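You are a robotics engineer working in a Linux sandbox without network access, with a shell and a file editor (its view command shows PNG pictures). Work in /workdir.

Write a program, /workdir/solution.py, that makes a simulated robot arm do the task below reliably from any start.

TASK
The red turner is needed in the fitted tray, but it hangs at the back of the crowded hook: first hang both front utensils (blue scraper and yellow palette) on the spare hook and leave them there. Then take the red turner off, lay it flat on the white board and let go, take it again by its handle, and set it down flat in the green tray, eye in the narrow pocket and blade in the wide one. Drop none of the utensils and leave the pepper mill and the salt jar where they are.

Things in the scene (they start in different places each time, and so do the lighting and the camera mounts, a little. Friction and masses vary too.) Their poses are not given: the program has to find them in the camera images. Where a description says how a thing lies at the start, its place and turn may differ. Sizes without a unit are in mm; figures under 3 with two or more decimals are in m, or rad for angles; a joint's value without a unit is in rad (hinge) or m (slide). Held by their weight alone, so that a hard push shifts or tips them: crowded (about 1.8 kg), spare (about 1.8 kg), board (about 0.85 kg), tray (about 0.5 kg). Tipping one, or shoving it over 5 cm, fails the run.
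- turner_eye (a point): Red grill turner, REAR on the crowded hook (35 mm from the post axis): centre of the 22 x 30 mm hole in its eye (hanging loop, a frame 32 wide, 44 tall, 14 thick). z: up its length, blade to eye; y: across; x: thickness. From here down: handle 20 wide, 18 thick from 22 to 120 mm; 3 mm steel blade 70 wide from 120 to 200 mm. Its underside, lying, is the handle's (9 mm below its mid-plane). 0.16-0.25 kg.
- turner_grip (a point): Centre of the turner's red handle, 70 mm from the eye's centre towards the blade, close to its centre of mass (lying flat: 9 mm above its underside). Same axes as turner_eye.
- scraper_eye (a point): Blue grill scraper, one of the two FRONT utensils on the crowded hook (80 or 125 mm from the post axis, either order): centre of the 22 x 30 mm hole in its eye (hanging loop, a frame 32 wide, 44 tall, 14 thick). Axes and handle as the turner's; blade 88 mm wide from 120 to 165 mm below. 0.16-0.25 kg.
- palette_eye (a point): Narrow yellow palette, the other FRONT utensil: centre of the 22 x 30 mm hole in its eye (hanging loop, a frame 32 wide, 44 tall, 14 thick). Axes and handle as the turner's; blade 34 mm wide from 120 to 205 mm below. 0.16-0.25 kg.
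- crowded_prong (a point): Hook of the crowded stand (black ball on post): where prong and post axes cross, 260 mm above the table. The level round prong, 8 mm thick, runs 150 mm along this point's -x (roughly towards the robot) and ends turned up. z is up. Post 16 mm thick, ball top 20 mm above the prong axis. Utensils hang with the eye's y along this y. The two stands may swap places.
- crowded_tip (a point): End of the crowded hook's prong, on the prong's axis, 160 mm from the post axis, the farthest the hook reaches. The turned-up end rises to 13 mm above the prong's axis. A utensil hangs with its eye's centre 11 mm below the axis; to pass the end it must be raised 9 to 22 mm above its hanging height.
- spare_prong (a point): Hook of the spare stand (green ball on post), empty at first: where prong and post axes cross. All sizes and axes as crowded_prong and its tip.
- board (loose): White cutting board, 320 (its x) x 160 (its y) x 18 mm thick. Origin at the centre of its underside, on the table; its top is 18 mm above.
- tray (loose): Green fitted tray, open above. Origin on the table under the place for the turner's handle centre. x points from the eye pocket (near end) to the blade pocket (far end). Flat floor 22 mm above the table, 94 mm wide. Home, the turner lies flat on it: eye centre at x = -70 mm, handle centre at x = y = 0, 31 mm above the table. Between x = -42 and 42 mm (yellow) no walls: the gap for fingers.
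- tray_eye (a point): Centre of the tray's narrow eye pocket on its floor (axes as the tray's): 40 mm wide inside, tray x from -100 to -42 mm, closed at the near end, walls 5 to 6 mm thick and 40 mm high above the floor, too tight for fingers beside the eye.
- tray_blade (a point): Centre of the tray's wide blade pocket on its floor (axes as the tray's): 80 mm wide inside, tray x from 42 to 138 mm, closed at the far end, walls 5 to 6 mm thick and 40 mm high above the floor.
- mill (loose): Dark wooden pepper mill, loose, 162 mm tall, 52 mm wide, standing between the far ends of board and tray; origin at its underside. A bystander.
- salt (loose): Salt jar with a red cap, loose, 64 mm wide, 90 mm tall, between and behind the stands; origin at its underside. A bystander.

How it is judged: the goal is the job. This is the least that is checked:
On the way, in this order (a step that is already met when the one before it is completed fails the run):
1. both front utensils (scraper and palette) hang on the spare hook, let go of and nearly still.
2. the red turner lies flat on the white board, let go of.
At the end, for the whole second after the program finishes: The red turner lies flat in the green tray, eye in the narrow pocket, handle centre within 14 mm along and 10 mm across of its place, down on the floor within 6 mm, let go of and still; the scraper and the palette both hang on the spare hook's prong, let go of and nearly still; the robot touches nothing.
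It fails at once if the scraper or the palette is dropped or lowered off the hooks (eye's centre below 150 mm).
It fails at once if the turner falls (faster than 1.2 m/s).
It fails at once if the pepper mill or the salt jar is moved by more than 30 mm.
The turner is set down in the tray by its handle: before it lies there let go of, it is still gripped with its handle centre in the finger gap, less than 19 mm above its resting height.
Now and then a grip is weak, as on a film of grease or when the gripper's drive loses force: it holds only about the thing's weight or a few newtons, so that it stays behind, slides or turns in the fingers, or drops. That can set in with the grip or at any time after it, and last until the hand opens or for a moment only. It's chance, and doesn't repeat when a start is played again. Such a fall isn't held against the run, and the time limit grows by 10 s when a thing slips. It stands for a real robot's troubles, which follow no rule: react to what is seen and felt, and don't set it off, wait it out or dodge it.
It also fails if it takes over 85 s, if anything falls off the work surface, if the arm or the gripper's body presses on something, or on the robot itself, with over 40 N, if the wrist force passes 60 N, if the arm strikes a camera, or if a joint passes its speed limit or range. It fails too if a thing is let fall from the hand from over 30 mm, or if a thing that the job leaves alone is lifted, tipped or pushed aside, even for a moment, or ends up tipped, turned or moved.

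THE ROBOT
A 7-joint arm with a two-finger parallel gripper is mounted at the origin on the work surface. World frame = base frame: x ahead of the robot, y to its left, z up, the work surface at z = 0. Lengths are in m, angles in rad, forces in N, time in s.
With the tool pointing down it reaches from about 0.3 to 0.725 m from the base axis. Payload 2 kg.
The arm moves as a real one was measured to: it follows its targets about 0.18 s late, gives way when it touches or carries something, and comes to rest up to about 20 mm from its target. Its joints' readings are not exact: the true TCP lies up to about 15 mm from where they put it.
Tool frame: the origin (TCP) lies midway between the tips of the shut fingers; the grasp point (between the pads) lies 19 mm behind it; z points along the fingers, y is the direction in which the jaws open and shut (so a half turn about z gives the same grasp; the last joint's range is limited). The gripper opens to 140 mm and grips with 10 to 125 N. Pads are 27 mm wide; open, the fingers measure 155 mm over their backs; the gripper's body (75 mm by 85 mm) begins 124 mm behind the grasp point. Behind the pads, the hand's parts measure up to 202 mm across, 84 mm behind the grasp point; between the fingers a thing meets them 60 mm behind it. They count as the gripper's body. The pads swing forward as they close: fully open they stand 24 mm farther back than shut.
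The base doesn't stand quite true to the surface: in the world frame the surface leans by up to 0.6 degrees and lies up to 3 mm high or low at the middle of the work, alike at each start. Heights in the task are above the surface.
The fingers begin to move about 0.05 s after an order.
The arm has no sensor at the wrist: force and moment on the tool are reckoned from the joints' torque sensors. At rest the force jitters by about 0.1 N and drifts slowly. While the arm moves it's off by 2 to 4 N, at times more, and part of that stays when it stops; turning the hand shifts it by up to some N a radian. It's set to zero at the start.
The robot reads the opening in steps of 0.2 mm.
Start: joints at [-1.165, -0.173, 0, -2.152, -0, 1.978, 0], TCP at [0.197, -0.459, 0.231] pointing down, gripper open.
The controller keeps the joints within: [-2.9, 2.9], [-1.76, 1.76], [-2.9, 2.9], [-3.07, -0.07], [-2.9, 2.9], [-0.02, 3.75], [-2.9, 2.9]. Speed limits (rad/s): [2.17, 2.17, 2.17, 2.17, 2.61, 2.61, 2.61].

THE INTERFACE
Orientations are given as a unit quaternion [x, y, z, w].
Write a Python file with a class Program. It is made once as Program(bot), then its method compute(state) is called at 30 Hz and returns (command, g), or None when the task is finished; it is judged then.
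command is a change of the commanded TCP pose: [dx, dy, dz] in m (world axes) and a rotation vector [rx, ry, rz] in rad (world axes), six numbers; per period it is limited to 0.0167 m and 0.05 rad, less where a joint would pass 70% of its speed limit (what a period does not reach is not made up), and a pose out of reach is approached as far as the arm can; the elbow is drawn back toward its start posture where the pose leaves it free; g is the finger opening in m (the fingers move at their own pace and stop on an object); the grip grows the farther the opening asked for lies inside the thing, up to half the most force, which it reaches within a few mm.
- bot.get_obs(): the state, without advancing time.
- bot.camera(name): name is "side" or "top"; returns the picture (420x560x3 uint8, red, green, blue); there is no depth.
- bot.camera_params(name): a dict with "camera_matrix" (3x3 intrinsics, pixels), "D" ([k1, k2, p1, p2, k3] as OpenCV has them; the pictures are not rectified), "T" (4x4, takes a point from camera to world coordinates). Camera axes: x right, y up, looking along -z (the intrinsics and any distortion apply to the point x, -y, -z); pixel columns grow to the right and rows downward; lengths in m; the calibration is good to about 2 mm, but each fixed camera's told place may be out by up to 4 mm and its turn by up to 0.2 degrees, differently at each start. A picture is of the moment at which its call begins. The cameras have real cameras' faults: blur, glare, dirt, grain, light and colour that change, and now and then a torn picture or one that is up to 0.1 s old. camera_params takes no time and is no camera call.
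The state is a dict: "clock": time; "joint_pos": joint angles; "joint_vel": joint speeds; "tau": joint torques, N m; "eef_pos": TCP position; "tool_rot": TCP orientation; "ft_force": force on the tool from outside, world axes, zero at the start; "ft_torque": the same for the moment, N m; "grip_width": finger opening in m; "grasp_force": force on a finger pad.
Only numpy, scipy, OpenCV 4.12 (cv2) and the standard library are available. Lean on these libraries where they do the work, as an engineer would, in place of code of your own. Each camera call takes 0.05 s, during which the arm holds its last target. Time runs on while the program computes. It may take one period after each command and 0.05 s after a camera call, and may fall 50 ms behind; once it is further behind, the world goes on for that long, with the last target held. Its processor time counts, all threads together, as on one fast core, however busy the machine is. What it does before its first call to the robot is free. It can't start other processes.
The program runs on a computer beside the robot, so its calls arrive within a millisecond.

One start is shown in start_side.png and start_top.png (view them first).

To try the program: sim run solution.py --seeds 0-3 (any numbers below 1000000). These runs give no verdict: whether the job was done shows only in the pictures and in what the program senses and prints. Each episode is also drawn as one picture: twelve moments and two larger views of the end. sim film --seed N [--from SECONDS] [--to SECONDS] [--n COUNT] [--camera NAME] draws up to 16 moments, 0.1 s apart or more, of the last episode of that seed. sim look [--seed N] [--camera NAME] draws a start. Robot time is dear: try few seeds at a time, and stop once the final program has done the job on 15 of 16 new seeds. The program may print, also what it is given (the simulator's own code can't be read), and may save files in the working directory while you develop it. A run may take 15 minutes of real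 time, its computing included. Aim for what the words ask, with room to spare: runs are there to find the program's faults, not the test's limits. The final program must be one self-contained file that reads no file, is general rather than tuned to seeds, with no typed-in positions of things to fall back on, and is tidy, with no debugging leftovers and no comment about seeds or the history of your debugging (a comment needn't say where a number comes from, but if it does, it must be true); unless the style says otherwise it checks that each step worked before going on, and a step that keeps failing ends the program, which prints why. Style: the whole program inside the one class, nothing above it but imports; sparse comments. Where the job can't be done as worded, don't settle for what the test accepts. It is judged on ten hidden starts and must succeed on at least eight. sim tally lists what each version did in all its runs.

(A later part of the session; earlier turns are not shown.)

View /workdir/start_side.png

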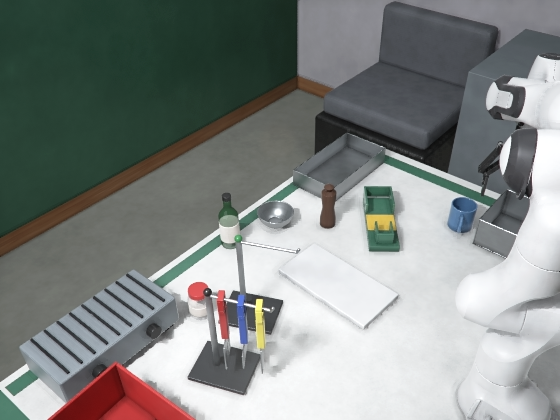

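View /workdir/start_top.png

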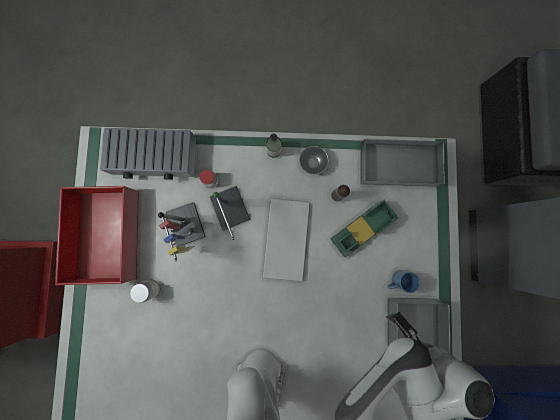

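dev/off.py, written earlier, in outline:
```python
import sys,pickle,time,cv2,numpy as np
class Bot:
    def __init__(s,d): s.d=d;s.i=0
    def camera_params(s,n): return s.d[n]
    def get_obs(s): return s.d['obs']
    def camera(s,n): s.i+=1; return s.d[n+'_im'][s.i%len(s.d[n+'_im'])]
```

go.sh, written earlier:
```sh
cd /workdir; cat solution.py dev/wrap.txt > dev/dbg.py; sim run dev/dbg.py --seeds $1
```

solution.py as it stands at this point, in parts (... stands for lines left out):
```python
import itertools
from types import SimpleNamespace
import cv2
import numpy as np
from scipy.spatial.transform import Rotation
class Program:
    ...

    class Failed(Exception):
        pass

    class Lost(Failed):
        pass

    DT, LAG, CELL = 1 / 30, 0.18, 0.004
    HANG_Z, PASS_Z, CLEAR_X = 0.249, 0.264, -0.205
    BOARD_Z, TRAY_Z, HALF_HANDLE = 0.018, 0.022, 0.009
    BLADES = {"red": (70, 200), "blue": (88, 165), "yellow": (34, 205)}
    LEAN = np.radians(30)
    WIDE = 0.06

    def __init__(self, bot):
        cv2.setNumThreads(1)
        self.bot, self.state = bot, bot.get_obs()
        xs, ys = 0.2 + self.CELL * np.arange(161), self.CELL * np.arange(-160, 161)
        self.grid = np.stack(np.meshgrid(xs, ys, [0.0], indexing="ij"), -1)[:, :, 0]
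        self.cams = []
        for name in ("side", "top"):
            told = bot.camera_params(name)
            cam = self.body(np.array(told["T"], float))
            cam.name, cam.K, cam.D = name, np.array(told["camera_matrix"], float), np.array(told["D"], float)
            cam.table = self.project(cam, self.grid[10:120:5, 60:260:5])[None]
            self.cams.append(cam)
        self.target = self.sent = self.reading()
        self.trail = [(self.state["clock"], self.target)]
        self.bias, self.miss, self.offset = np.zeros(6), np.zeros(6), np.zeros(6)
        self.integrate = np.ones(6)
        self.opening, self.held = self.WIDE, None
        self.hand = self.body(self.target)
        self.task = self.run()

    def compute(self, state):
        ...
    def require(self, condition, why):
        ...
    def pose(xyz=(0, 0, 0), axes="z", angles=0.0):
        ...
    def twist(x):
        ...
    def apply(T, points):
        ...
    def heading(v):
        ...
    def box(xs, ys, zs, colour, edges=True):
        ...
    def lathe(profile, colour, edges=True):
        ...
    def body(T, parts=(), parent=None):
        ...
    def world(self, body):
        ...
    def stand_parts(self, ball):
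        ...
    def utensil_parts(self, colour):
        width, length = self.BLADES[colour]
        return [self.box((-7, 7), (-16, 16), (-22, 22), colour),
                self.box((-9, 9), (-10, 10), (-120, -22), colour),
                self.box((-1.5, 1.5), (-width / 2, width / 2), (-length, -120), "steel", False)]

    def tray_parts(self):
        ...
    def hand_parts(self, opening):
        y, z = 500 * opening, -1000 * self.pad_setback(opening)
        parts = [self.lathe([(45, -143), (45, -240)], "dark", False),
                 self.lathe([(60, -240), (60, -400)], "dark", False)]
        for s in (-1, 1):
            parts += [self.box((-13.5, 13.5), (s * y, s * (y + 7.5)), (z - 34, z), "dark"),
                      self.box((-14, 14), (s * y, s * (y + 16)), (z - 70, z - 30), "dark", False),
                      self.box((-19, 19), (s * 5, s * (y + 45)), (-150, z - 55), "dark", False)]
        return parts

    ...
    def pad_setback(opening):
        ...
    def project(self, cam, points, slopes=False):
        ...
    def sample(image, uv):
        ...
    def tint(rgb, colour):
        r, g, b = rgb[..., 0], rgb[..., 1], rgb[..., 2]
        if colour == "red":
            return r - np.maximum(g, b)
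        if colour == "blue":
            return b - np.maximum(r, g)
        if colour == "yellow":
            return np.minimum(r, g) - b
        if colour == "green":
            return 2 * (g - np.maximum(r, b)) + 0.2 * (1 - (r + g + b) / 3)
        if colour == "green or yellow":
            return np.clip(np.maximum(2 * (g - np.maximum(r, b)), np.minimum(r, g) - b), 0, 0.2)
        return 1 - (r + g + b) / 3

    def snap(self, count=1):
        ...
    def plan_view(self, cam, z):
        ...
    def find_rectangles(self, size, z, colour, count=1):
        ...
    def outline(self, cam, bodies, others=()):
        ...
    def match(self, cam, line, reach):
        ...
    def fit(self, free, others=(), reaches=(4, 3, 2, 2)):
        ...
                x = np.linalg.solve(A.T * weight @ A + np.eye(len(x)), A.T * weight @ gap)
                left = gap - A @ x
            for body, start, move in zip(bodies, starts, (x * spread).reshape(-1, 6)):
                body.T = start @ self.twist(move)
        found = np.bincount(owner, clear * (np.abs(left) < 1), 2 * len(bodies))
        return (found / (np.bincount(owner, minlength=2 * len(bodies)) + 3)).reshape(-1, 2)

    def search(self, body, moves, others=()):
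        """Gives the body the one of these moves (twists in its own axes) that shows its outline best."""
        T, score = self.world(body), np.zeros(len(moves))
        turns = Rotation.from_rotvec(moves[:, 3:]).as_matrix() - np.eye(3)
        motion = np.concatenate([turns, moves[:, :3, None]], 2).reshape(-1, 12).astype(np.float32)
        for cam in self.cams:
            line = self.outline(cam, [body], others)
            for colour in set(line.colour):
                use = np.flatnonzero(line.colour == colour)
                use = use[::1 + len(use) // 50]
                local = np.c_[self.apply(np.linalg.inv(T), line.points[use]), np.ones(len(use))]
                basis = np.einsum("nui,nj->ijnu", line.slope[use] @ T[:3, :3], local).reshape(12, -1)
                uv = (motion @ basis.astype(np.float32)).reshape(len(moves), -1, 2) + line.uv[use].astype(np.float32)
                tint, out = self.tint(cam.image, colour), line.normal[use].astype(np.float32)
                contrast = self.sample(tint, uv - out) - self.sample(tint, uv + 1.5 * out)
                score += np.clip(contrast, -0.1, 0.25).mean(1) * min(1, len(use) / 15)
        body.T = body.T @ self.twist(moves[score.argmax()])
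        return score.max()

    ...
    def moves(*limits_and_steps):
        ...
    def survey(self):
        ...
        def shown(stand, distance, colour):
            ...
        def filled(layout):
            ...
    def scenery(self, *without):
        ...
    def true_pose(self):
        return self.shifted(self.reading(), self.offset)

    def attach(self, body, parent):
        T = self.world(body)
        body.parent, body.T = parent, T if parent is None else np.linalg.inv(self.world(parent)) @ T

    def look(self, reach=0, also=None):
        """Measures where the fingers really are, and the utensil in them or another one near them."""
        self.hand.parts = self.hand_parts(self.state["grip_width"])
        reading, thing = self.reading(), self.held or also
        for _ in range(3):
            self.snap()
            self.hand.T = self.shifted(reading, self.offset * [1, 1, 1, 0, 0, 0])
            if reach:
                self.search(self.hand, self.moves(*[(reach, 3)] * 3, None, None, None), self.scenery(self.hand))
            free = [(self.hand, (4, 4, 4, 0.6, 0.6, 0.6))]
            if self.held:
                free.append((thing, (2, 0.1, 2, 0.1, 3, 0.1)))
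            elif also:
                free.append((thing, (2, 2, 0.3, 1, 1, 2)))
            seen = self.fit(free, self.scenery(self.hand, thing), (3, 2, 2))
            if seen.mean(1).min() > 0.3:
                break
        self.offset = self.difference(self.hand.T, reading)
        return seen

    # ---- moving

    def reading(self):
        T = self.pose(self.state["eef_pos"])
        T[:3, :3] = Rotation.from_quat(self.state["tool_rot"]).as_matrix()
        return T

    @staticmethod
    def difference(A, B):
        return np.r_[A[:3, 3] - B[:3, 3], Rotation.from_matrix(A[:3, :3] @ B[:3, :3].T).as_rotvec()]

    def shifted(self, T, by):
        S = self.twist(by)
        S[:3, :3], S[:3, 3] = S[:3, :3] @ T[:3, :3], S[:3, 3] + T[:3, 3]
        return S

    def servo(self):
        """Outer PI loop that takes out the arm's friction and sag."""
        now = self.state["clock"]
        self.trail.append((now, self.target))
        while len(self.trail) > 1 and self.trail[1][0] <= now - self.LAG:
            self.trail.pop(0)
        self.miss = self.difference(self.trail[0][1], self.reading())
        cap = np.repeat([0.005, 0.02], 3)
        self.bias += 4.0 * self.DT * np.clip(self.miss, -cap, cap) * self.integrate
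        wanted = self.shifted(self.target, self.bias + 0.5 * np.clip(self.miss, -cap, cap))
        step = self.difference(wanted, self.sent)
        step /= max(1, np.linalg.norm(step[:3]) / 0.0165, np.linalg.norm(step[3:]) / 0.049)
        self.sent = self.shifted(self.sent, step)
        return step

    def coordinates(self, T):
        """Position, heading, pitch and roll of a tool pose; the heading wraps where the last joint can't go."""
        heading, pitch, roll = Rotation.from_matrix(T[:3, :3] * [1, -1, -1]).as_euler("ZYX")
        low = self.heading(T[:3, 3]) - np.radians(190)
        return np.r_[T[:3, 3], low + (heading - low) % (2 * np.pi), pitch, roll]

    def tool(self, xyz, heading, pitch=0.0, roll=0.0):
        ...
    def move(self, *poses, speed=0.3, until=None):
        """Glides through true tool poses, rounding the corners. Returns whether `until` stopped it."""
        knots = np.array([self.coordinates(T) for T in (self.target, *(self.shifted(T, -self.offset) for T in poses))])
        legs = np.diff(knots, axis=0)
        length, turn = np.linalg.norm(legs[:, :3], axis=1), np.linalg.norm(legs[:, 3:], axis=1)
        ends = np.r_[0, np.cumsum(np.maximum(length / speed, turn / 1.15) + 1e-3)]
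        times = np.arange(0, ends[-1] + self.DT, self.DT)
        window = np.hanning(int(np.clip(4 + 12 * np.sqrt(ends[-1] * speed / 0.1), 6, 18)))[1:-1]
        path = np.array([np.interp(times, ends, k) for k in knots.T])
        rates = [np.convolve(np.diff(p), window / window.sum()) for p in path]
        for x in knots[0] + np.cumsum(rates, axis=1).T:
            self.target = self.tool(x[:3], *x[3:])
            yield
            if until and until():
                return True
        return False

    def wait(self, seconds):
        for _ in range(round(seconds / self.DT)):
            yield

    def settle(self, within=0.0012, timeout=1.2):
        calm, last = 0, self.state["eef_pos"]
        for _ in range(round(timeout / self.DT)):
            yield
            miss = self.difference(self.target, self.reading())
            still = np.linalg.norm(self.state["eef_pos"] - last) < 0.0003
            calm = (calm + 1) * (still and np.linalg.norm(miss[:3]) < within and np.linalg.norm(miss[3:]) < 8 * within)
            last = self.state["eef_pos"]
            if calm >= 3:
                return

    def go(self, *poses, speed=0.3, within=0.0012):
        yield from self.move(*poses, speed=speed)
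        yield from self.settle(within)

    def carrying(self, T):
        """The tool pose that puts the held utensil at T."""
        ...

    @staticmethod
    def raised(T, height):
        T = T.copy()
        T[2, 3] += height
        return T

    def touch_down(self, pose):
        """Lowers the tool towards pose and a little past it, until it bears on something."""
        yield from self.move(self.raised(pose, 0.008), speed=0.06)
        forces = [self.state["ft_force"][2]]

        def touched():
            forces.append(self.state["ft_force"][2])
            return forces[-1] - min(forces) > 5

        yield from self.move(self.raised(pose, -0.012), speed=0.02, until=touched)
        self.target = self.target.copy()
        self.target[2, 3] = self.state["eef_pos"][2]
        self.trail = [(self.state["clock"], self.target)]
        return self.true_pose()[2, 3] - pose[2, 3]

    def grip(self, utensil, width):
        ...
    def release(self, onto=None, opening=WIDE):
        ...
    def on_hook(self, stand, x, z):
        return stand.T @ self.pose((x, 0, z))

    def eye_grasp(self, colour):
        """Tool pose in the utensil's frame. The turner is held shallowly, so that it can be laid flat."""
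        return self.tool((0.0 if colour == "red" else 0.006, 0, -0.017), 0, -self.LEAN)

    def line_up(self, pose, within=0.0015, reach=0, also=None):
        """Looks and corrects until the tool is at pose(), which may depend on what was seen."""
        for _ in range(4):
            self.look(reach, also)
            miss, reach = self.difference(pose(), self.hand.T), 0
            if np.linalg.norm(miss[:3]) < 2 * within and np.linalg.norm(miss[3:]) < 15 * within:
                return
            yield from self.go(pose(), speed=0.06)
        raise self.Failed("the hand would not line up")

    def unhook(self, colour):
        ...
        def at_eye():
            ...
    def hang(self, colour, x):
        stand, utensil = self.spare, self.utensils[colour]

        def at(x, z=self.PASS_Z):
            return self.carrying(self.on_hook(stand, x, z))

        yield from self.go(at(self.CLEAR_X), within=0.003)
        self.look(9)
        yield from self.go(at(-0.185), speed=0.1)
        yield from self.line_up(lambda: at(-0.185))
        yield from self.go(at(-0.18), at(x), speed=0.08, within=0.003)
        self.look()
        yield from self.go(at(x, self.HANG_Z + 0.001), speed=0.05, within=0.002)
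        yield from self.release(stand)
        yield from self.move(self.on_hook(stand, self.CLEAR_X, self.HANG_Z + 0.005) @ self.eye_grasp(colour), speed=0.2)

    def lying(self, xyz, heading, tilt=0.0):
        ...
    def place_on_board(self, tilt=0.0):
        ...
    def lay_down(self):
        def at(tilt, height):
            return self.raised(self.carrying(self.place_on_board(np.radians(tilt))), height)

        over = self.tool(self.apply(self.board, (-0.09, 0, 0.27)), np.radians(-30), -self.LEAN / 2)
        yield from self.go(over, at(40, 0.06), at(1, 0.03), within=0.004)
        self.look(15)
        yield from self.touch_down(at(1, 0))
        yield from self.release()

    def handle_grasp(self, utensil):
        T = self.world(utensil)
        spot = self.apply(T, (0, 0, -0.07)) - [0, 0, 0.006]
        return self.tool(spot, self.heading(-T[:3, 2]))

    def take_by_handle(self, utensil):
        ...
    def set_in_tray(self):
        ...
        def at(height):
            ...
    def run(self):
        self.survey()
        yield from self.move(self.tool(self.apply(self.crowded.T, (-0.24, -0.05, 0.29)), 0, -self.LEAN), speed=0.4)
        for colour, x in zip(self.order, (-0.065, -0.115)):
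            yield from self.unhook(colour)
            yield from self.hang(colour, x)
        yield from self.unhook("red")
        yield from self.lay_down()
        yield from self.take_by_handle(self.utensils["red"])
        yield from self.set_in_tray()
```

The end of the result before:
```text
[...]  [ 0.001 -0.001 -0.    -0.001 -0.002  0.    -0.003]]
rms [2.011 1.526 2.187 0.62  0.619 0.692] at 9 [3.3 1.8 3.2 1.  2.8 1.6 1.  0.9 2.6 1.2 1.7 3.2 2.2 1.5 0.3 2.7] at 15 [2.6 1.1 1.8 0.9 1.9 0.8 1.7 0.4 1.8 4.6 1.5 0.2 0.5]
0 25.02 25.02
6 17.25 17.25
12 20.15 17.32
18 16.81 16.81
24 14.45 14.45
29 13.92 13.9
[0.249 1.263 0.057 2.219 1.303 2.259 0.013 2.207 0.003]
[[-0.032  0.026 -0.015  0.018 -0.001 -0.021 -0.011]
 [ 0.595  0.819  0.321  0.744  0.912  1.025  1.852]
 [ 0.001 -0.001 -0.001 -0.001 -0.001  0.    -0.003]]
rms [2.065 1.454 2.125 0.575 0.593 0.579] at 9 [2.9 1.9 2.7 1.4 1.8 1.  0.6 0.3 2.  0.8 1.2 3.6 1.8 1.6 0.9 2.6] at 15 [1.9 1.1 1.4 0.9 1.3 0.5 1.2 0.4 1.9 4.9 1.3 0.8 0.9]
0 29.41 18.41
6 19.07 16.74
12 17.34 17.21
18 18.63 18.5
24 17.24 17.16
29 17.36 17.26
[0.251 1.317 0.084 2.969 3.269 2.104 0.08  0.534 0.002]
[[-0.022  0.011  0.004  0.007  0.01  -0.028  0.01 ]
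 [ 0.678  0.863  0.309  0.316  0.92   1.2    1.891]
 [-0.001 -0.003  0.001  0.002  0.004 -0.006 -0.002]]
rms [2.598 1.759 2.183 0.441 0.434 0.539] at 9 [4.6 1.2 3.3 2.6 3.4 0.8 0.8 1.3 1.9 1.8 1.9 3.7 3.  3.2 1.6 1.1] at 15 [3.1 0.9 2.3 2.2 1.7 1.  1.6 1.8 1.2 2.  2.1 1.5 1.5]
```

```bash
cd /workdir; cat > dev/cham.py <<'E'
from off import *
from solution import Program
r=pickle.load(open('data/r1.1917.pkl','rb'));d=pickle.load(open('data/s0.pkl','rb'))
for k in (2,21,22,23):
  m=r['looks'][k];d['side_im']=[m['raw']['side']];d['top_im']=[m['raw']['top']]
  P=Program(Bot(d));P.snap();col='yellow' if k==2 else 'red'
  for c,T in zip(P.cams,m['cams']):c.T=T
  h=P.body(m['bodies'][0],P.hand_parts(m['st']['grip_width']))
  for ch in (0,2,3,4,5,6):
    pts=np.array([(sx*x,sy*y,z) for x,y in((9,10-ch),(9-ch,10)) for sx in(-1,1) for sy in(-1,1) for z in(-120,-22)])/1e3
    parts=P.utensil_parts(col);parts[1]=(pts,col,True)
    u=P.body(m['bodies'][1],parts);P.fit([(u,(3,3,3,1,1,1))],[h]);o=[]
    for c in P.cams:
        l=P.outline(c,[u],[h]);g,w=P.match(c,l,2);z=P.apply(np.linalg.inv(u.T),l.points)[:,2]
        for s in ((z<-.025)&(z>-.118),z>-.022,z<-.119): o.append(np.median(g[s&(w>.5)]) if (s&(w>.5)).any() else np.nan)
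    print(k,ch,np.array(o))
m=r['looks'][22];cv2.imwrite('pics/v.png',cv2.resize(m['raw']['side'][255:300,305:395,::-1],None,fx=14,fy=14,interpolation=cv2.INTER_CUBIC))
E
python3 dev/cham.py
```

View /workdir/pics/v.png

```text
2 0 [-0.36 -0.07 -0.04 -2.76  0.03   nan]
2 2 [-0.36 -0.08 -0.05 -2.45  0.03   nan]
2 3 [-0.36 -0.08 -0.05 -2.31 -0.04   nan]
2 4 [-0.35 -0.06 -0.07 -2.18 -0.04   nan]
2 5 [-0.23 -0.05 -0.04 -2.07  0.03   nan]
2 6 [-0.35 -0.04 -0.05 -1.83 -0.04 -2.62]
21 0 [-0.5   0.54  0.02 -0.24  0.11  0.04]
21 2 [-0.04  0.65  0.01 -0.19  0.1   0.03]
21 3 [ 0.09  0.62  0.03 -0.18  0.1   0.05]
21 4 [ 0.31  0.55  0.03 -0.14  0.09  0.04]
21 5 [ 0.57  0.57  0.03 -0.12 -0.17  0.04]
21 6 [ 0.66  0.52  0.04 -0.1  -0.18  0.06]
22 0 [-0.47 -0.08 -0.01 -0.48   nan   nan]
22 2 [-0.07 -0.08 -0.   -0.66   nan   nan]
22 3 [ 0.06 -0.09 -0.   -0.62   nan   nan]
22 4 [ 0.38 -0.09  0.03 -0.52   nan   nan]
22 5 [ 0.49 -0.09  0.03 -0.63   nan   nan]
22 6 [ 0.64 -0.07  0.05 -0.52   nan   nan]
23 0 [-0.49 -0.06 -0.01 -0.54   nan   nan]
23 2 [-0.08 -0.06  0.01 -0.59   nan   nan]
23 3 [ 0.04 -0.06  0.04 -0.56   nan   nan]
23 4 [ 0.33 -0.06  0.   -0.59   nan   nan]
23 5 [ 0.49 -0.07  0.02 -0.67   nan   nan]
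23 6 [ 0.63 -0.06  0.05 -0.59   nan   nan]
```

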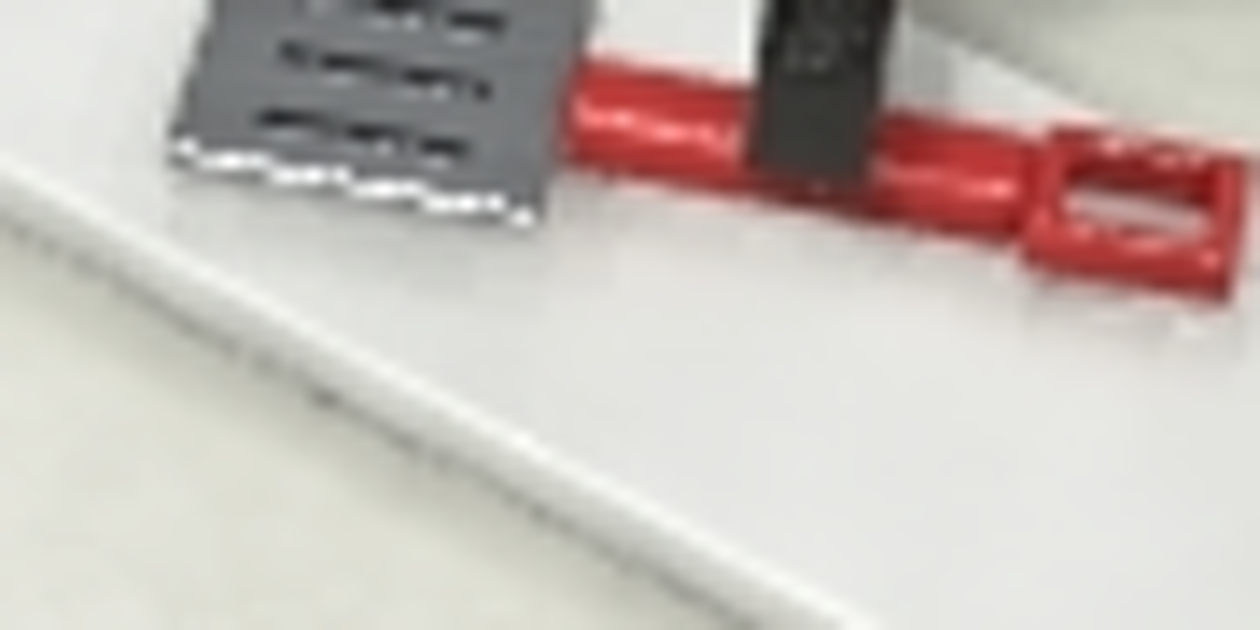

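```bash
cd /workdir; python3 - <<'E'
s=open('solution.py').read()
def rep(a,b,n=1):
    global s
    assert s.count(a)>=1,a
    s=s.replace(a,b)
def between(a,b,new):
    global s
    i=s.index(a);j=s.index(b,i) if b else len(s);s=s[:i]+new+s[j:]
rep('''        return [self.box((-7, 7), (-16, 16), (-22, 22), colour),
                self.box((-9, 9), (-10, 10), (-120, -22), colour),
''','''        rounded = [self.box((-x, x), (-y, y), (-120, -22), colour)[0] for x, y in ((9, 7.5), (6.5, 10))]
        return [self.box((-7, 7), (-16, 16), (-22, 22), colour),
                (np.vstack(rounded), colour, True),
''')
rep('''        return 1 - (r + g + b) / 3

''','''        return 1 - np.maximum(np.maximum(r, g), b)

''')
rep("self.lathe([(60, -240), (60, -400)]","self.lathe([(70, -240), (70, -430)]")
rep("DT, LAG, CELL = 1 / 30, 0.18, 0.004","DT, LAG, CELL = 1 / 30, 0.25, 0.004")
rep('''    WIDE = 0.06
''','''    WIDE = 0.06
    LINKS = ((0, 0.333, 0), (0, 0, -1), (0, 0.316, 1), (0.0825, 0, 1), (-0.0825, 0.384, -1), (0, 0, 1), (0.088, 0, 1))
    JOINT_SPEED = np.array([2.17] * 4 + [2.61] * 3)
    JOINT_LEAD = np.array([-0.03, 0.03, -0.02, 0.02, 0, -0.015, -0.01])
    JOINT_FRICTION = np.array([0.005, 0.009, 0.0033, 0.007, 0.009, 0.01, 0.018])
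''')
rep("        self.integrate = np.ones(6)\n","        self.offsets = {}\n")
between("    def servo(self):","    def coordinates",'''    def jacobian(self):
        T, columns = np.eye(4), []
        for (a, d, quarter), q in zip(self.LINKS, self.state["joint_pos"]):
            T = T @ self.twist([a, 0, 0, quarter * np.pi / 2, 0, 0]) @ self.twist([0, 0, d, 0, 0, q])
            columns.append(np.r_[np.cross(T[:3, 2], self.state["eef_pos"] - T[:3, 3]), T[:3, 2]])
        return np.array(columns).T

    def servo(self):
        """Outer PID loop on the pose due by now, with the joints' friction and uneven lags fed forward."""
        now = self.state["clock"]
        velocity = self.difference(self.target, self.trail[-1][1]) / self.DT
        self.trail.append((now, self.target))
        while self.trail[1][0] <= now - self.LAG:
            self.trail.pop(0)
        (t0, older), (t1, newer) = self.trail[:2]
        due = self.shifted(older, self.difference(newer, older) * np.clip((now - self.LAG - t0) / (t1 - t0 + 1e-9), 0, 1))
        miss, cap = self.difference(due, self.reading()), np.repeat([1.0, 4.0], 3)
        rate, self.miss = np.clip(miss - self.miss, -0.002 * cap, 0.002 * cap) / self.DT, miss
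        self.bias += 2.3 * self.DT * np.clip(miss, -0.003 * cap, 0.003 * cap)
        J = self.jacobian()
        inverse = np.linalg.pinv(J, 0.01)
        ahead = self.JOINT_LEAD * (inverse @ velocity)
        ahead += self.JOINT_FRICTION * np.tanh(inverse @ (velocity + 1.5 * miss) / 0.015)
        push = self.bias + 1.2 * np.clip(miss, -0.012 * cap, 0.012 * cap) + 0.06 * rate + J @ ahead
        step = self.difference(self.shifted(self.target, push), self.sent)
        step /= max(1, np.linalg.norm(step[:3]) / 0.0165, np.linalg.norm(step[3:]) / 0.049,
                    np.max(np.abs(inverse @ step) / (0.62 * self.JOINT_SPEED * self.DT)))
        self.sent = self.shifted(self.sent, step)
        return step

''')
rep("np.linalg.norm(legs[:, 3:], axis=1)","np.linalg.norm(legs[:, 3:] * [1, 1.6, 1.6], axis=1)")
rep("turn / 1.15","turn / 1.3")
rep("def settle(self, within=0.0012, timeout=1.2)","def settle(self, within, timeout=1.0)")
rep("< 0.0003\n","< 0.0004\n");rep("calm >= 3","calm >= 2")
rep("speed=0.3, within=0.0012","speed=0.3, within=0.002")
between("    def look(self","    # ---- moving",'''    def look(self, reach=0, also=None):
        """Measures where the fingers really are, and the utensil in them or another one near them."""
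        self.hand.parts = self.hand_parts(self.state["grip_width"])
        reading, thing = self.reading(), self.held or also
        start = thing.T
        for attempt in range(3):
            self.snap()
            self.hand.T, thing.T = self.shifted(reading, self.offset * [1, 1, 1, 0, 0, 0]), start
            if reach:
                self.search(self.hand, self.moves(*[(reach, 3)] * 3, None, None, None), self.scenery(self.hand))
            if self.held:
                for limit, angle in ((24, 80), (12, 12))[attempt == 0:]:
                    moves = self.moves((limit / 2, 3), None, (limit, 3), None, (angle, 2 + angle // 40), None)
                    self.search(thing, moves, self.scenery(thing), np.linalg.inv(thing.T)[:3, 3])
            spread = (2, 0.1, 2, 0.1, 3, 0.1) if self.held else (2, 2, 0.3, 1, 1, 2) if thing.parent else (0.3, 2, 2, 2, 0.3, 0.3)
            seen = self.fit([(self.hand, (3, 3, 3, 0.6, 0.6, 0.6)), (thing, spread)], self.scenery(self.hand, thing), (3, 2, 2))
            if seen[1].max() > 0.5 and (self.held or seen[0].max() > 0.5):
                self.offset = self.difference(self.hand.T, reading)
                return
        thing.T = start
        raise self.Failed("the fingers or the utensil could not be made out")

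''')
rep('''def search(self, body, moves, others=()):
        """Gives the body the one of these moves (twists in its own axes) that shows its outline best."""
        T, score = self.world(body), np.zeros(len(moves))
        turns = Rotation.from_rotvec(moves[:, 3:]).as_matrix() - np.eye(3)
''','''def search(self, body, moves, others=(), pivot=(0, 0, 0)):
        """Gives the body the one of these moves (twists in its own axes) that shows its outline best."""
        T, score = self.world(body), np.zeros(len(moves))
        turns = Rotation.from_rotvec(moves[:, 3:]).as_matrix() - np.eye(3)
        moves = np.c_[moves[:, :3] - turns @ pivot, moves[:, 3:]]
''')
between("    def touch_down","    def grip",'''    def touch_down(self, pose, margin=0.006, force=4.5):
        """Lowers the tool towards pose until it bears on something. Returns how far above pose that was."""
        forces = []

        def touched():
            forces.append(self.state["ft_force"][2])
            return len(forces) > 5 and forces[-1] - np.median(forces[-20:]) > force

        high = self.raised(pose, margin)
        if not (yield from self.move(high, self.raised(pose, -margin - 0.01), speed=(0.07, 0.022), until=touched)):
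            return None
        self.target = self.raised(self.target, self.state["eef_pos"][2] - self.target[2, 3])
        self.trail, self.miss = [(self.state["clock"], self.target)], np.zeros(6)
        return self.true_pose()[2, 3] - pose[2, 3]

''')
rep("np.sqrt(ends[-1] * speed / 0.1)","np.sqrt(ends[-1] * np.min(speed) / 0.1)")
between("    def line_up","    def lying",'''    def line_up(self, pose, within=0.003, reach=0, also=None):
        """Looks and corrects until the tool is at pose(), which may depend on what was seen."""
        for _ in range(4):
            self.look(reach, also)
            miss, reach = self.difference(pose(), self.hand.T), 0
            if np.linalg.norm(miss[:3]) < within and np.linalg.norm(miss[3:]) < 8 * within:
                return
            yield from self.go(pose(), speed=0.08, within=within / 2)
        raise self.Failed("the hand would not line up")

    def unhook(self, colour):
        stand, utensil, grasp = self.crowded, self.utensils[colour], self.eye_grasp(colour)

        def front():
            return self.on_hook(stand, self.CLEAR_X, self.HANG_Z) @ grasp

        def at_eye():
            return self.on_hook(stand, utensil.T[0, 3], self.HANG_Z) @ grasp

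        def at(x):
            return self.carrying(self.on_hook(stand, x, self.PASS_Z))

        if "crowded" not in self.offsets:
            yield from self.go(front(), within=0.006)
            self.look(24, utensil)
        self.offset = self.offsets.get("crowded", self.offset)
        yield from self.go(front(), at_eye(), speed=(0.3, 0.15))
        yield from self.line_up(at_eye, 0.0025, also=utensil)
        self.offsets["crowded"], x = self.offset, utensil.T[0, 3]
        yield from self.grip(utensil, 0.032)
        yield from self.go(at(x), at(-0.135), speed=(0.06, 0.12), within=0.003)
        yield from self.line_up(lambda: at(-0.135), 0.004)
        yield from self.move(at(-0.14), at(self.CLEAR_X), speed=0.09)

    def hang(self, colour, x):
        stand, utensil = self.spare, self.utensils[colour]

        def at(x, z=self.PASS_Z):
            return self.carrying(self.on_hook(stand, x, z))

        self.offset = self.offsets.get("spare", self.offset)
        yield from self.go(at(self.CLEAR_X), at(-0.195), within=0.003)
        yield from self.line_up(lambda: at(-0.195), 0.004, 0 if "spare" in self.offsets else 9)
        self.offsets["spare"] = self.offset
        yield from self.move(at(-0.185), at(-0.14), at(x), speed=(0.05, 0.08, 0.12))
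        height = yield from self.touch_down(at(x, self.HANG_Z), 0.005, 3.5)
        self.require(height is not None and abs(height) < 0.007, "the spare hook does not bear the utensil")
        yield from self.release(stand)
        yield from self.move(self.on_hook(stand, self.CLEAR_X, self.HANG_Z) @ self.eye_grasp(colour), speed=0.2)

''')
between("    def handle_grasp","    def run",'''    def handle_grasp(self, utensil, height=0.0):
        """Tool pose with the open fingertips this high above the utensil's underside."""
        T = self.world(utensil)
        spot = self.apply(T, (0, 0, -0.07)) + [0, 0, height - self.HALF_HANDLE - self.pad_setback(self.WIDE)]
        return self.tool(spot, self.heading(-T[:3, 2]))

    def take_by_handle(self, utensil):
        here = self.true_pose()
        yield from self.go(self.raised(here, 0.06), self.handle_grasp(utensil, 0.07), self.handle_grasp(utensil, 0.035), within=0.005)
        self.look(6, utensil)
        height = yield from self.touch_down(self.handle_grasp(utensil), 0.008)
        self.require(height is not None and abs(height) < 0.014, "the fingers did not reach down beside the handle")
        self.offset[2] -= height
        yield from self.go(self.handle_grasp(utensil, 0.005), speed=0.05)
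        self.look(also=utensil)
        yield from self.grip(utensil, 0.02)

    def set_in_tray(self):
        home = self.tray.T @ self.lying((-0.07, 0, self.TRAY_Z + self.HALF_HANDLE), 0)

        def at(height):
            return self.raised(self.carrying(home), height)

        yield from self.go(self.raised(self.true_pose(), 0.08), at(0.075), at(0.055), within=0.003)
        self.look(9)
        yield from self.go(at(0.048), speed=0.06, within=0.001)
        yield from self.line_up(lambda: at(0.048), 0.002)
        height = yield from self.touch_down(at(0), 0.008)
        self.require(height is not None and height < 0.012, "the turner did not go down into the tray")
        yield from self.release(opening=0.05)
        yield from self.go(self.raised(self.true_pose(), 0.12), within=0.01)

''')
rep("(-0.065, -0.115)","(-0.07, -0.118)")
rep("self.look(15)","self.look(9)")
rep('''        yield from self.move(self.tool(self.apply(self.crowded.T, (-0.24, -0.05, 0.29)), 0, -self.LEAN), speed=0.4)
''','''        yield from self.move(self.tool(self.apply(self.crowded.T, (-0.23, -0.03, 0.27)), self.heading(self.crowded.T[:3, 0]), -self.LEAN), speed=0.42)
''')
open('solution.py','w').write(s)
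w=open('dev/wrap.txt').read().replace("touch {h*1e3:.1f}","touch {h and round(h*1e3,1)}").replace("s.held is not None))","s.held is not None,s.sent))");open('dev/wrap.txt','w').write(w)
E
bash dev/go.sh 0-1;  python3 dev/pl.py 1.1917
```

View /workdir/pics/p.png

```text
seed 0: ran (58.68 s, 0.51 s of it while the program computed)
  peaks (forces smoothed over 0.04 s; joint_speed as a share of its limit): {'wrist_N': 7.67, 'joint_speed': 0.73}
  printed:
    key 1.1917
      0.0 #0 survey<run<compute [97 90 96 83 89 87  0  0  0  0] 
      0.0 #1 survey<run<compute [98 94 98 84 90 89  0  0  0  0 96 66 95 59 87 40] 
      3.8 #2 look<unhook<run [87 85 96 65] off [ 2.4  2.8 -5.3] [ 0.1  0.  -0. ] yellow [-125.2    0.7  249. ] [10.5  0.  -0.7]
      5.3 #3 look<line_up<unhook [88 70 90 73] off [ 2.6  1.9 -4.8] [0. 0. 0.] yellow [-125.2    0.7  249. ] [11.4  0.1 -0.9]
      7.0 #4 look<line_up<unhook [84 67 87 67] off [ 2.9  2.  -5. ] [-0.1 -0.   0.1] yellow [ 4.4  0.  -9.8] [  -0.   -28.7 -180. ]
      7.9 #5 look<line_up<unhook [85 67 88 62] off [ 2.8  2.5 -4.4] [-0.2 -0.1  0.2] yellow [ 4.2  0.  -8.4] [  -0.   -28.7 -180. ]
     11.0 #6 look<line_up<hang [90 75 91 55] off [ 1.8  1.6 -4.2] [-0.2 -0.2  0.1] yellow [ 4.2  0.  -7.3] [  -0.   -29.5 -180. ]
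     13.8 touch -1.9
     17.7 #7 look<line_up<unhook [88 50 89 64] off [ 2.7  1.9 -5.1] [ 0. -0.  0.] blue [-82.6   0.2 249. ] [ 8.6 -0.1 -1. ]
     19.8 #8 look<line_up<unhook [83 62 87 54] off [ 2.4  2.3 -5.1] [-0.1 -0.1  0.2] blue [  6.8   0.  -17.2] [  -0.   -29.5 -180. ]
     22.8 #9 look<line_up<hang [87 72 87 65] off [ 1.6  1.7 -5. ] [-0.2 -0.1  0.2] blue [  6.4   0.  -17.5] [  -0.  -31. -180.]
     25.0 touch 1.2
     28.9 #10 look<line_up<unhook [81 40 89 63] off [ 2.3  1.8 -4.8] [ 0.  0. -0.] red [-32.4  -0.4 249.1] [ 8.6 -0.5 -0.8]
     31.4 #11 look<line_up<unhook [81 80 87 50] off [ 2.2  2.6 -4.5] [-0.1 -0.1  0.1] red [  0.9   0.  -16.4] [  -0.   -29.5 -180. ]
     37.6 #12 look<lay_down<run [80 71 89 76] off [11.   0.  -7.9] [-0.1 -0.   0.1] red [  1.2   0.  -15.9] [  -0.   -28.9 -180. ]
     39.0 touch -5.3
     43.9 #13 look<take_by_handle<run [81  0 94  0] off [  7.4  -3.9 -15.2] [-0. -0. -0.] red [ 411.3 -212.2   25.3] [-0.2  0.8]
     45.2 touch -5.5
     45.8 #14 look<take_by_handle<run [80  0 95  0] off [  6.   -1.6 -12.5] [-0.1 -0.   0. ] red [ 410.6 -213.2   25.3] [-0.2  0.8]
     48.5 #15 look<set_in_tray<run [56 18 89  0] off [ 1.6  7.9 -7.9] [-0.1  0.  -0.2] red [  3.9  -0.  -70.8] [-0.  -4.2]
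     49.9 #16 look<line_up<set_in_tray [55  0 89  0] off [ 1.7  7.7 -7.6] [-0.   0.  -0.1] red [  9.    0.  -67.2] [-0.   1.5]
     51.3 #17 look<line_up<set_in_tray [50  1 89  1] off [ 1.6  9.  -8.8] [-0.   0.1 -0.2] red [  3.5   0.  -69.1] [-0.  -4.2]
     52.7 #18 look<line_up<set_in_tray [43  2 90  0] off [ 1.3  9.4 -9.4] [-0.1 -0.  -0.2] red [  4.4  -0.  -72.3] [-0.  -6.8]
     53.9 #19 look<line_up<set_in_tray [45  0 89  0] off [ 0.9  9.3 -9.6] [-0.1 -0.  -0.3] red [  5.5  -0.  -72. ] [-0.  -5.8]
     55.4 touch 2.7
    end 57.3
seed 1: ran (57.35 s, 0.48 s of it while the program computed)
  peaks (forces smoothed over 0.04 s; joint_speed as a share of its limit): {'wrist_N': 7.38, 'joint_speed': 0.7}
  printed:
    key 1.2058
      0.0 #0 survey<run<compute [89 94 95 82 89 96  0  0  0  0] 
      0.0 #1 survey<run<compute [95 96 95 95 90 97  0  0  0  0 92 79 96 79 82 78] 
      4.4 #2 look<unhook<run [81 82 94 83] off [-0.4  1.9 -3.6] [-0. -0. -0.] blue [-126.9    0.1  249. ] [ 8.8  0.1 -0.4]
      5.8 #3 look<line_up<unhook [76 62 84 58] off [ 0.2  1.  -4.7] [-0. -0.  0.] blue [-126.4    0.3  249. ] [ 9.2  0.3 -0.6]
      7.5 #4 look<line_up<unhook [73 62 86 70] off [ 0.9  1.1 -4.7] [-0.2 -0.1  0.2] blue [  6.8   0.  -17.8] [  -0.   -30.2 -180. ]
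     10.6 #5 look<line_up<hang [79 80 87 66] off [ 1.9  4.9 -5.3] [-0.1 -0.   0.2] blue [  8.2   0.  -18.2] [  -0.   -29.7 -180. ]
     13.0 touch 0.1
     17.2 #6 look<line_up<unhook [86 57 89 62] off [ 1.   1.6 -4.4] [-0.  -0.   0.1] yellow [-78.8   0.2 249. ] [ 9.5  0.1 -0.6]
     19.4 #7 look<line_up<unhook [80 62 87 50] off [ 1.3  1.6 -4.2] [-0.2 -0.1  0.2] yellow [  7.5   0.  -16.5] [  -0.   -30.3 -180. ]
     22.6 #8 look<line_up<hang [79 80 88 67] off [ 1.3  4.7 -4.5] [-0.1 -0.   0.2] yellow [  7.4   0.  -17. ] [  -0.  -30. -180.]
     24.6 touch 0.7
     28.7 #9 look<line_up<unhook [89  0 76 37] off [ 1.1  1.4 -4.2] [ 0. -0. -0.] red [-38.5  -1.1 249. ] [ 7.5 -0.4 -0.4]
     31.1 #10 look<line_up<unhook [80 50 84 58] off [ 1.9  0.9 -4.3] [-0.3 -0.3  0.1] red [  1.2   0.  -14.9] [  -0.   -29.9 -180. ]
     37.9 #11 look<lay_down<run [84 86 87 92] off [ 7.1 -0.9 -7. ] [-0.1 -0.   0.3] red [  1.6   0.  -17.7] [  -0.   -29.7 -180. ]
     39.2 touch -3.3
     43.3 #12 look<take_by_handle<run [69  0 92  0] off [  3.2   5.8 -14.9] [-0. -0.  0.] red [ 492.1 -181.4   26.9] [0.4 1. ]
     44.6 touch -6.5
     45.8 #13 look<take_by_handle<run [86  0 94  2] off [ 3.   4.6 -7.5] [0. 0. 0.] red [ 493.2 -179.6   26.9] [0.4 1. ]
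     48.9 #14 look<set_in_tray<run [60  0 87  0] off [ -0.4  12.5 -10. ] [-0.   0.   0.1] red [ 13.2  -0.  -67.9] [ 0.  -2.2]
     50.5 #15 look<line_up<set_in_tray [23  0 90  0] off [-0.6 12.4 -9.8] [-0.  -0.   0.1] red [ 20.6   0.  -79.7] [ 0. -3.]
     51.9 #16 look<line_up<set_in_tray [24  0 91  0] off [-0.3 12.2 -9.3] [0.  0.  0.1] red [ 27.1   0.  -88.4] [ 0.  -2.8]
     53.4 #17 look<line_up<set_in_tray [25  0 84  1] off [-0.3 12.3 -9.2] [-0.  0.  0.] red [ 27.3   0.  -88.4] [ 0.  -2.7]
     54.6 #18 look<line_up<set_in_tray [31  0 85  0] off [ 0.1 12.5 -9. ] [0.  0.  0.1] red [ 22.4   0.  -81.9] [ 0.  -2.3]
    Giving up: the hand would not line up
    end 55.975
seed 0 drawn, picture: /workdir/pics/film_16_0.png
seed 1 drawn, picture: /workdir/pics/film_16_1.png
2 run
0.0 move | 2.6 unhook/go/move | 3.2 unhook/go/settle | 3.8 unhook/go/move | 4.9 unhook/go/settle | 5.3 unhook/grip | 5.6 unhook/grip/wait | 5.7 unhook/go/move | 6.3 unhook/go/settle | 7.0 unhook/line_up/go/move | 7.4 unhook/line_up/go/settle | 7.9 unhook/move | 9.2 hang/go/move | 10.4 hang/go/settle | 11.0 hang/move | 12.8 hang/touch_down/touch_down/move | 13.8 hang/release/wait | 14.1 hang/move | 15.3 unhook/go/move | 17.4 unhook/go/settle | 17.7 unhook/grip | 18.0 unhook/grip/wait | 18.1 unhook/go/move | 19.1 unhook/go/settle | 19.8 unhook/move | 21.0 hang/go/move | 22.3 hang/go/settle | 22.8 hang/move | 24.2 hang/touch_down/touch_down/move | 25.0 hang/release/wait | 25.4 hang/move | 26.2 unhook/go/move | 28.6 unhook/go/settle | 28.9 unhook/grip | 29.3 unhook/grip/wait | 29.4 unhook/go/move | 30.8 unhook/go/settle | 31.4 unhook/move | 32.6 lay_down/go/move | 36.6 lay_down/go/settle | 37.6 lay_down/touch_down/touch_down/move | 39.0 lay_down/release/wait | 39.3 take_by_handle/go/move | 42.9 take_by_handle/go/settle | 43.9 take_by_handle/touch_down/touch_down/move | 45.2 take_by_handle/go/move | 45.5 take_by_handle/go/settle | 45.8 take_by_handle/grip | 46.2 take_by_handle/grip/wait | 46.3 set_in_tray/go/move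 | 48.1 set_in_tray/go/settle | 48.5 set_in_tray/go/move | 48.9 set_in_tray/go/settle | 49.9 set_in_tray/line_up/go/move | 50.3 set_in_tray/line_up/go/settle | 51.3 set_in_tray/line_up/go/move | 51.7 set_in_tray/line_up/go/settle | 52.7 set_in_tray/line_up/go/move | 52.9 set_in_tray/line_up/go/settle | 53.9 set_in_tray/touch_down/touch_down/move | 55.4 set_in_tray/release/wait | 55.7 set_in_tray/go/move | 56.6 set_in_tray/go/settle | 57.3 
[-1.17 -0.85 -0.35 -2.9  -0.07  1.75 -0.94] [ 0.43  0.53  0.23 -1.61  1.46  2.73  1.72]
```

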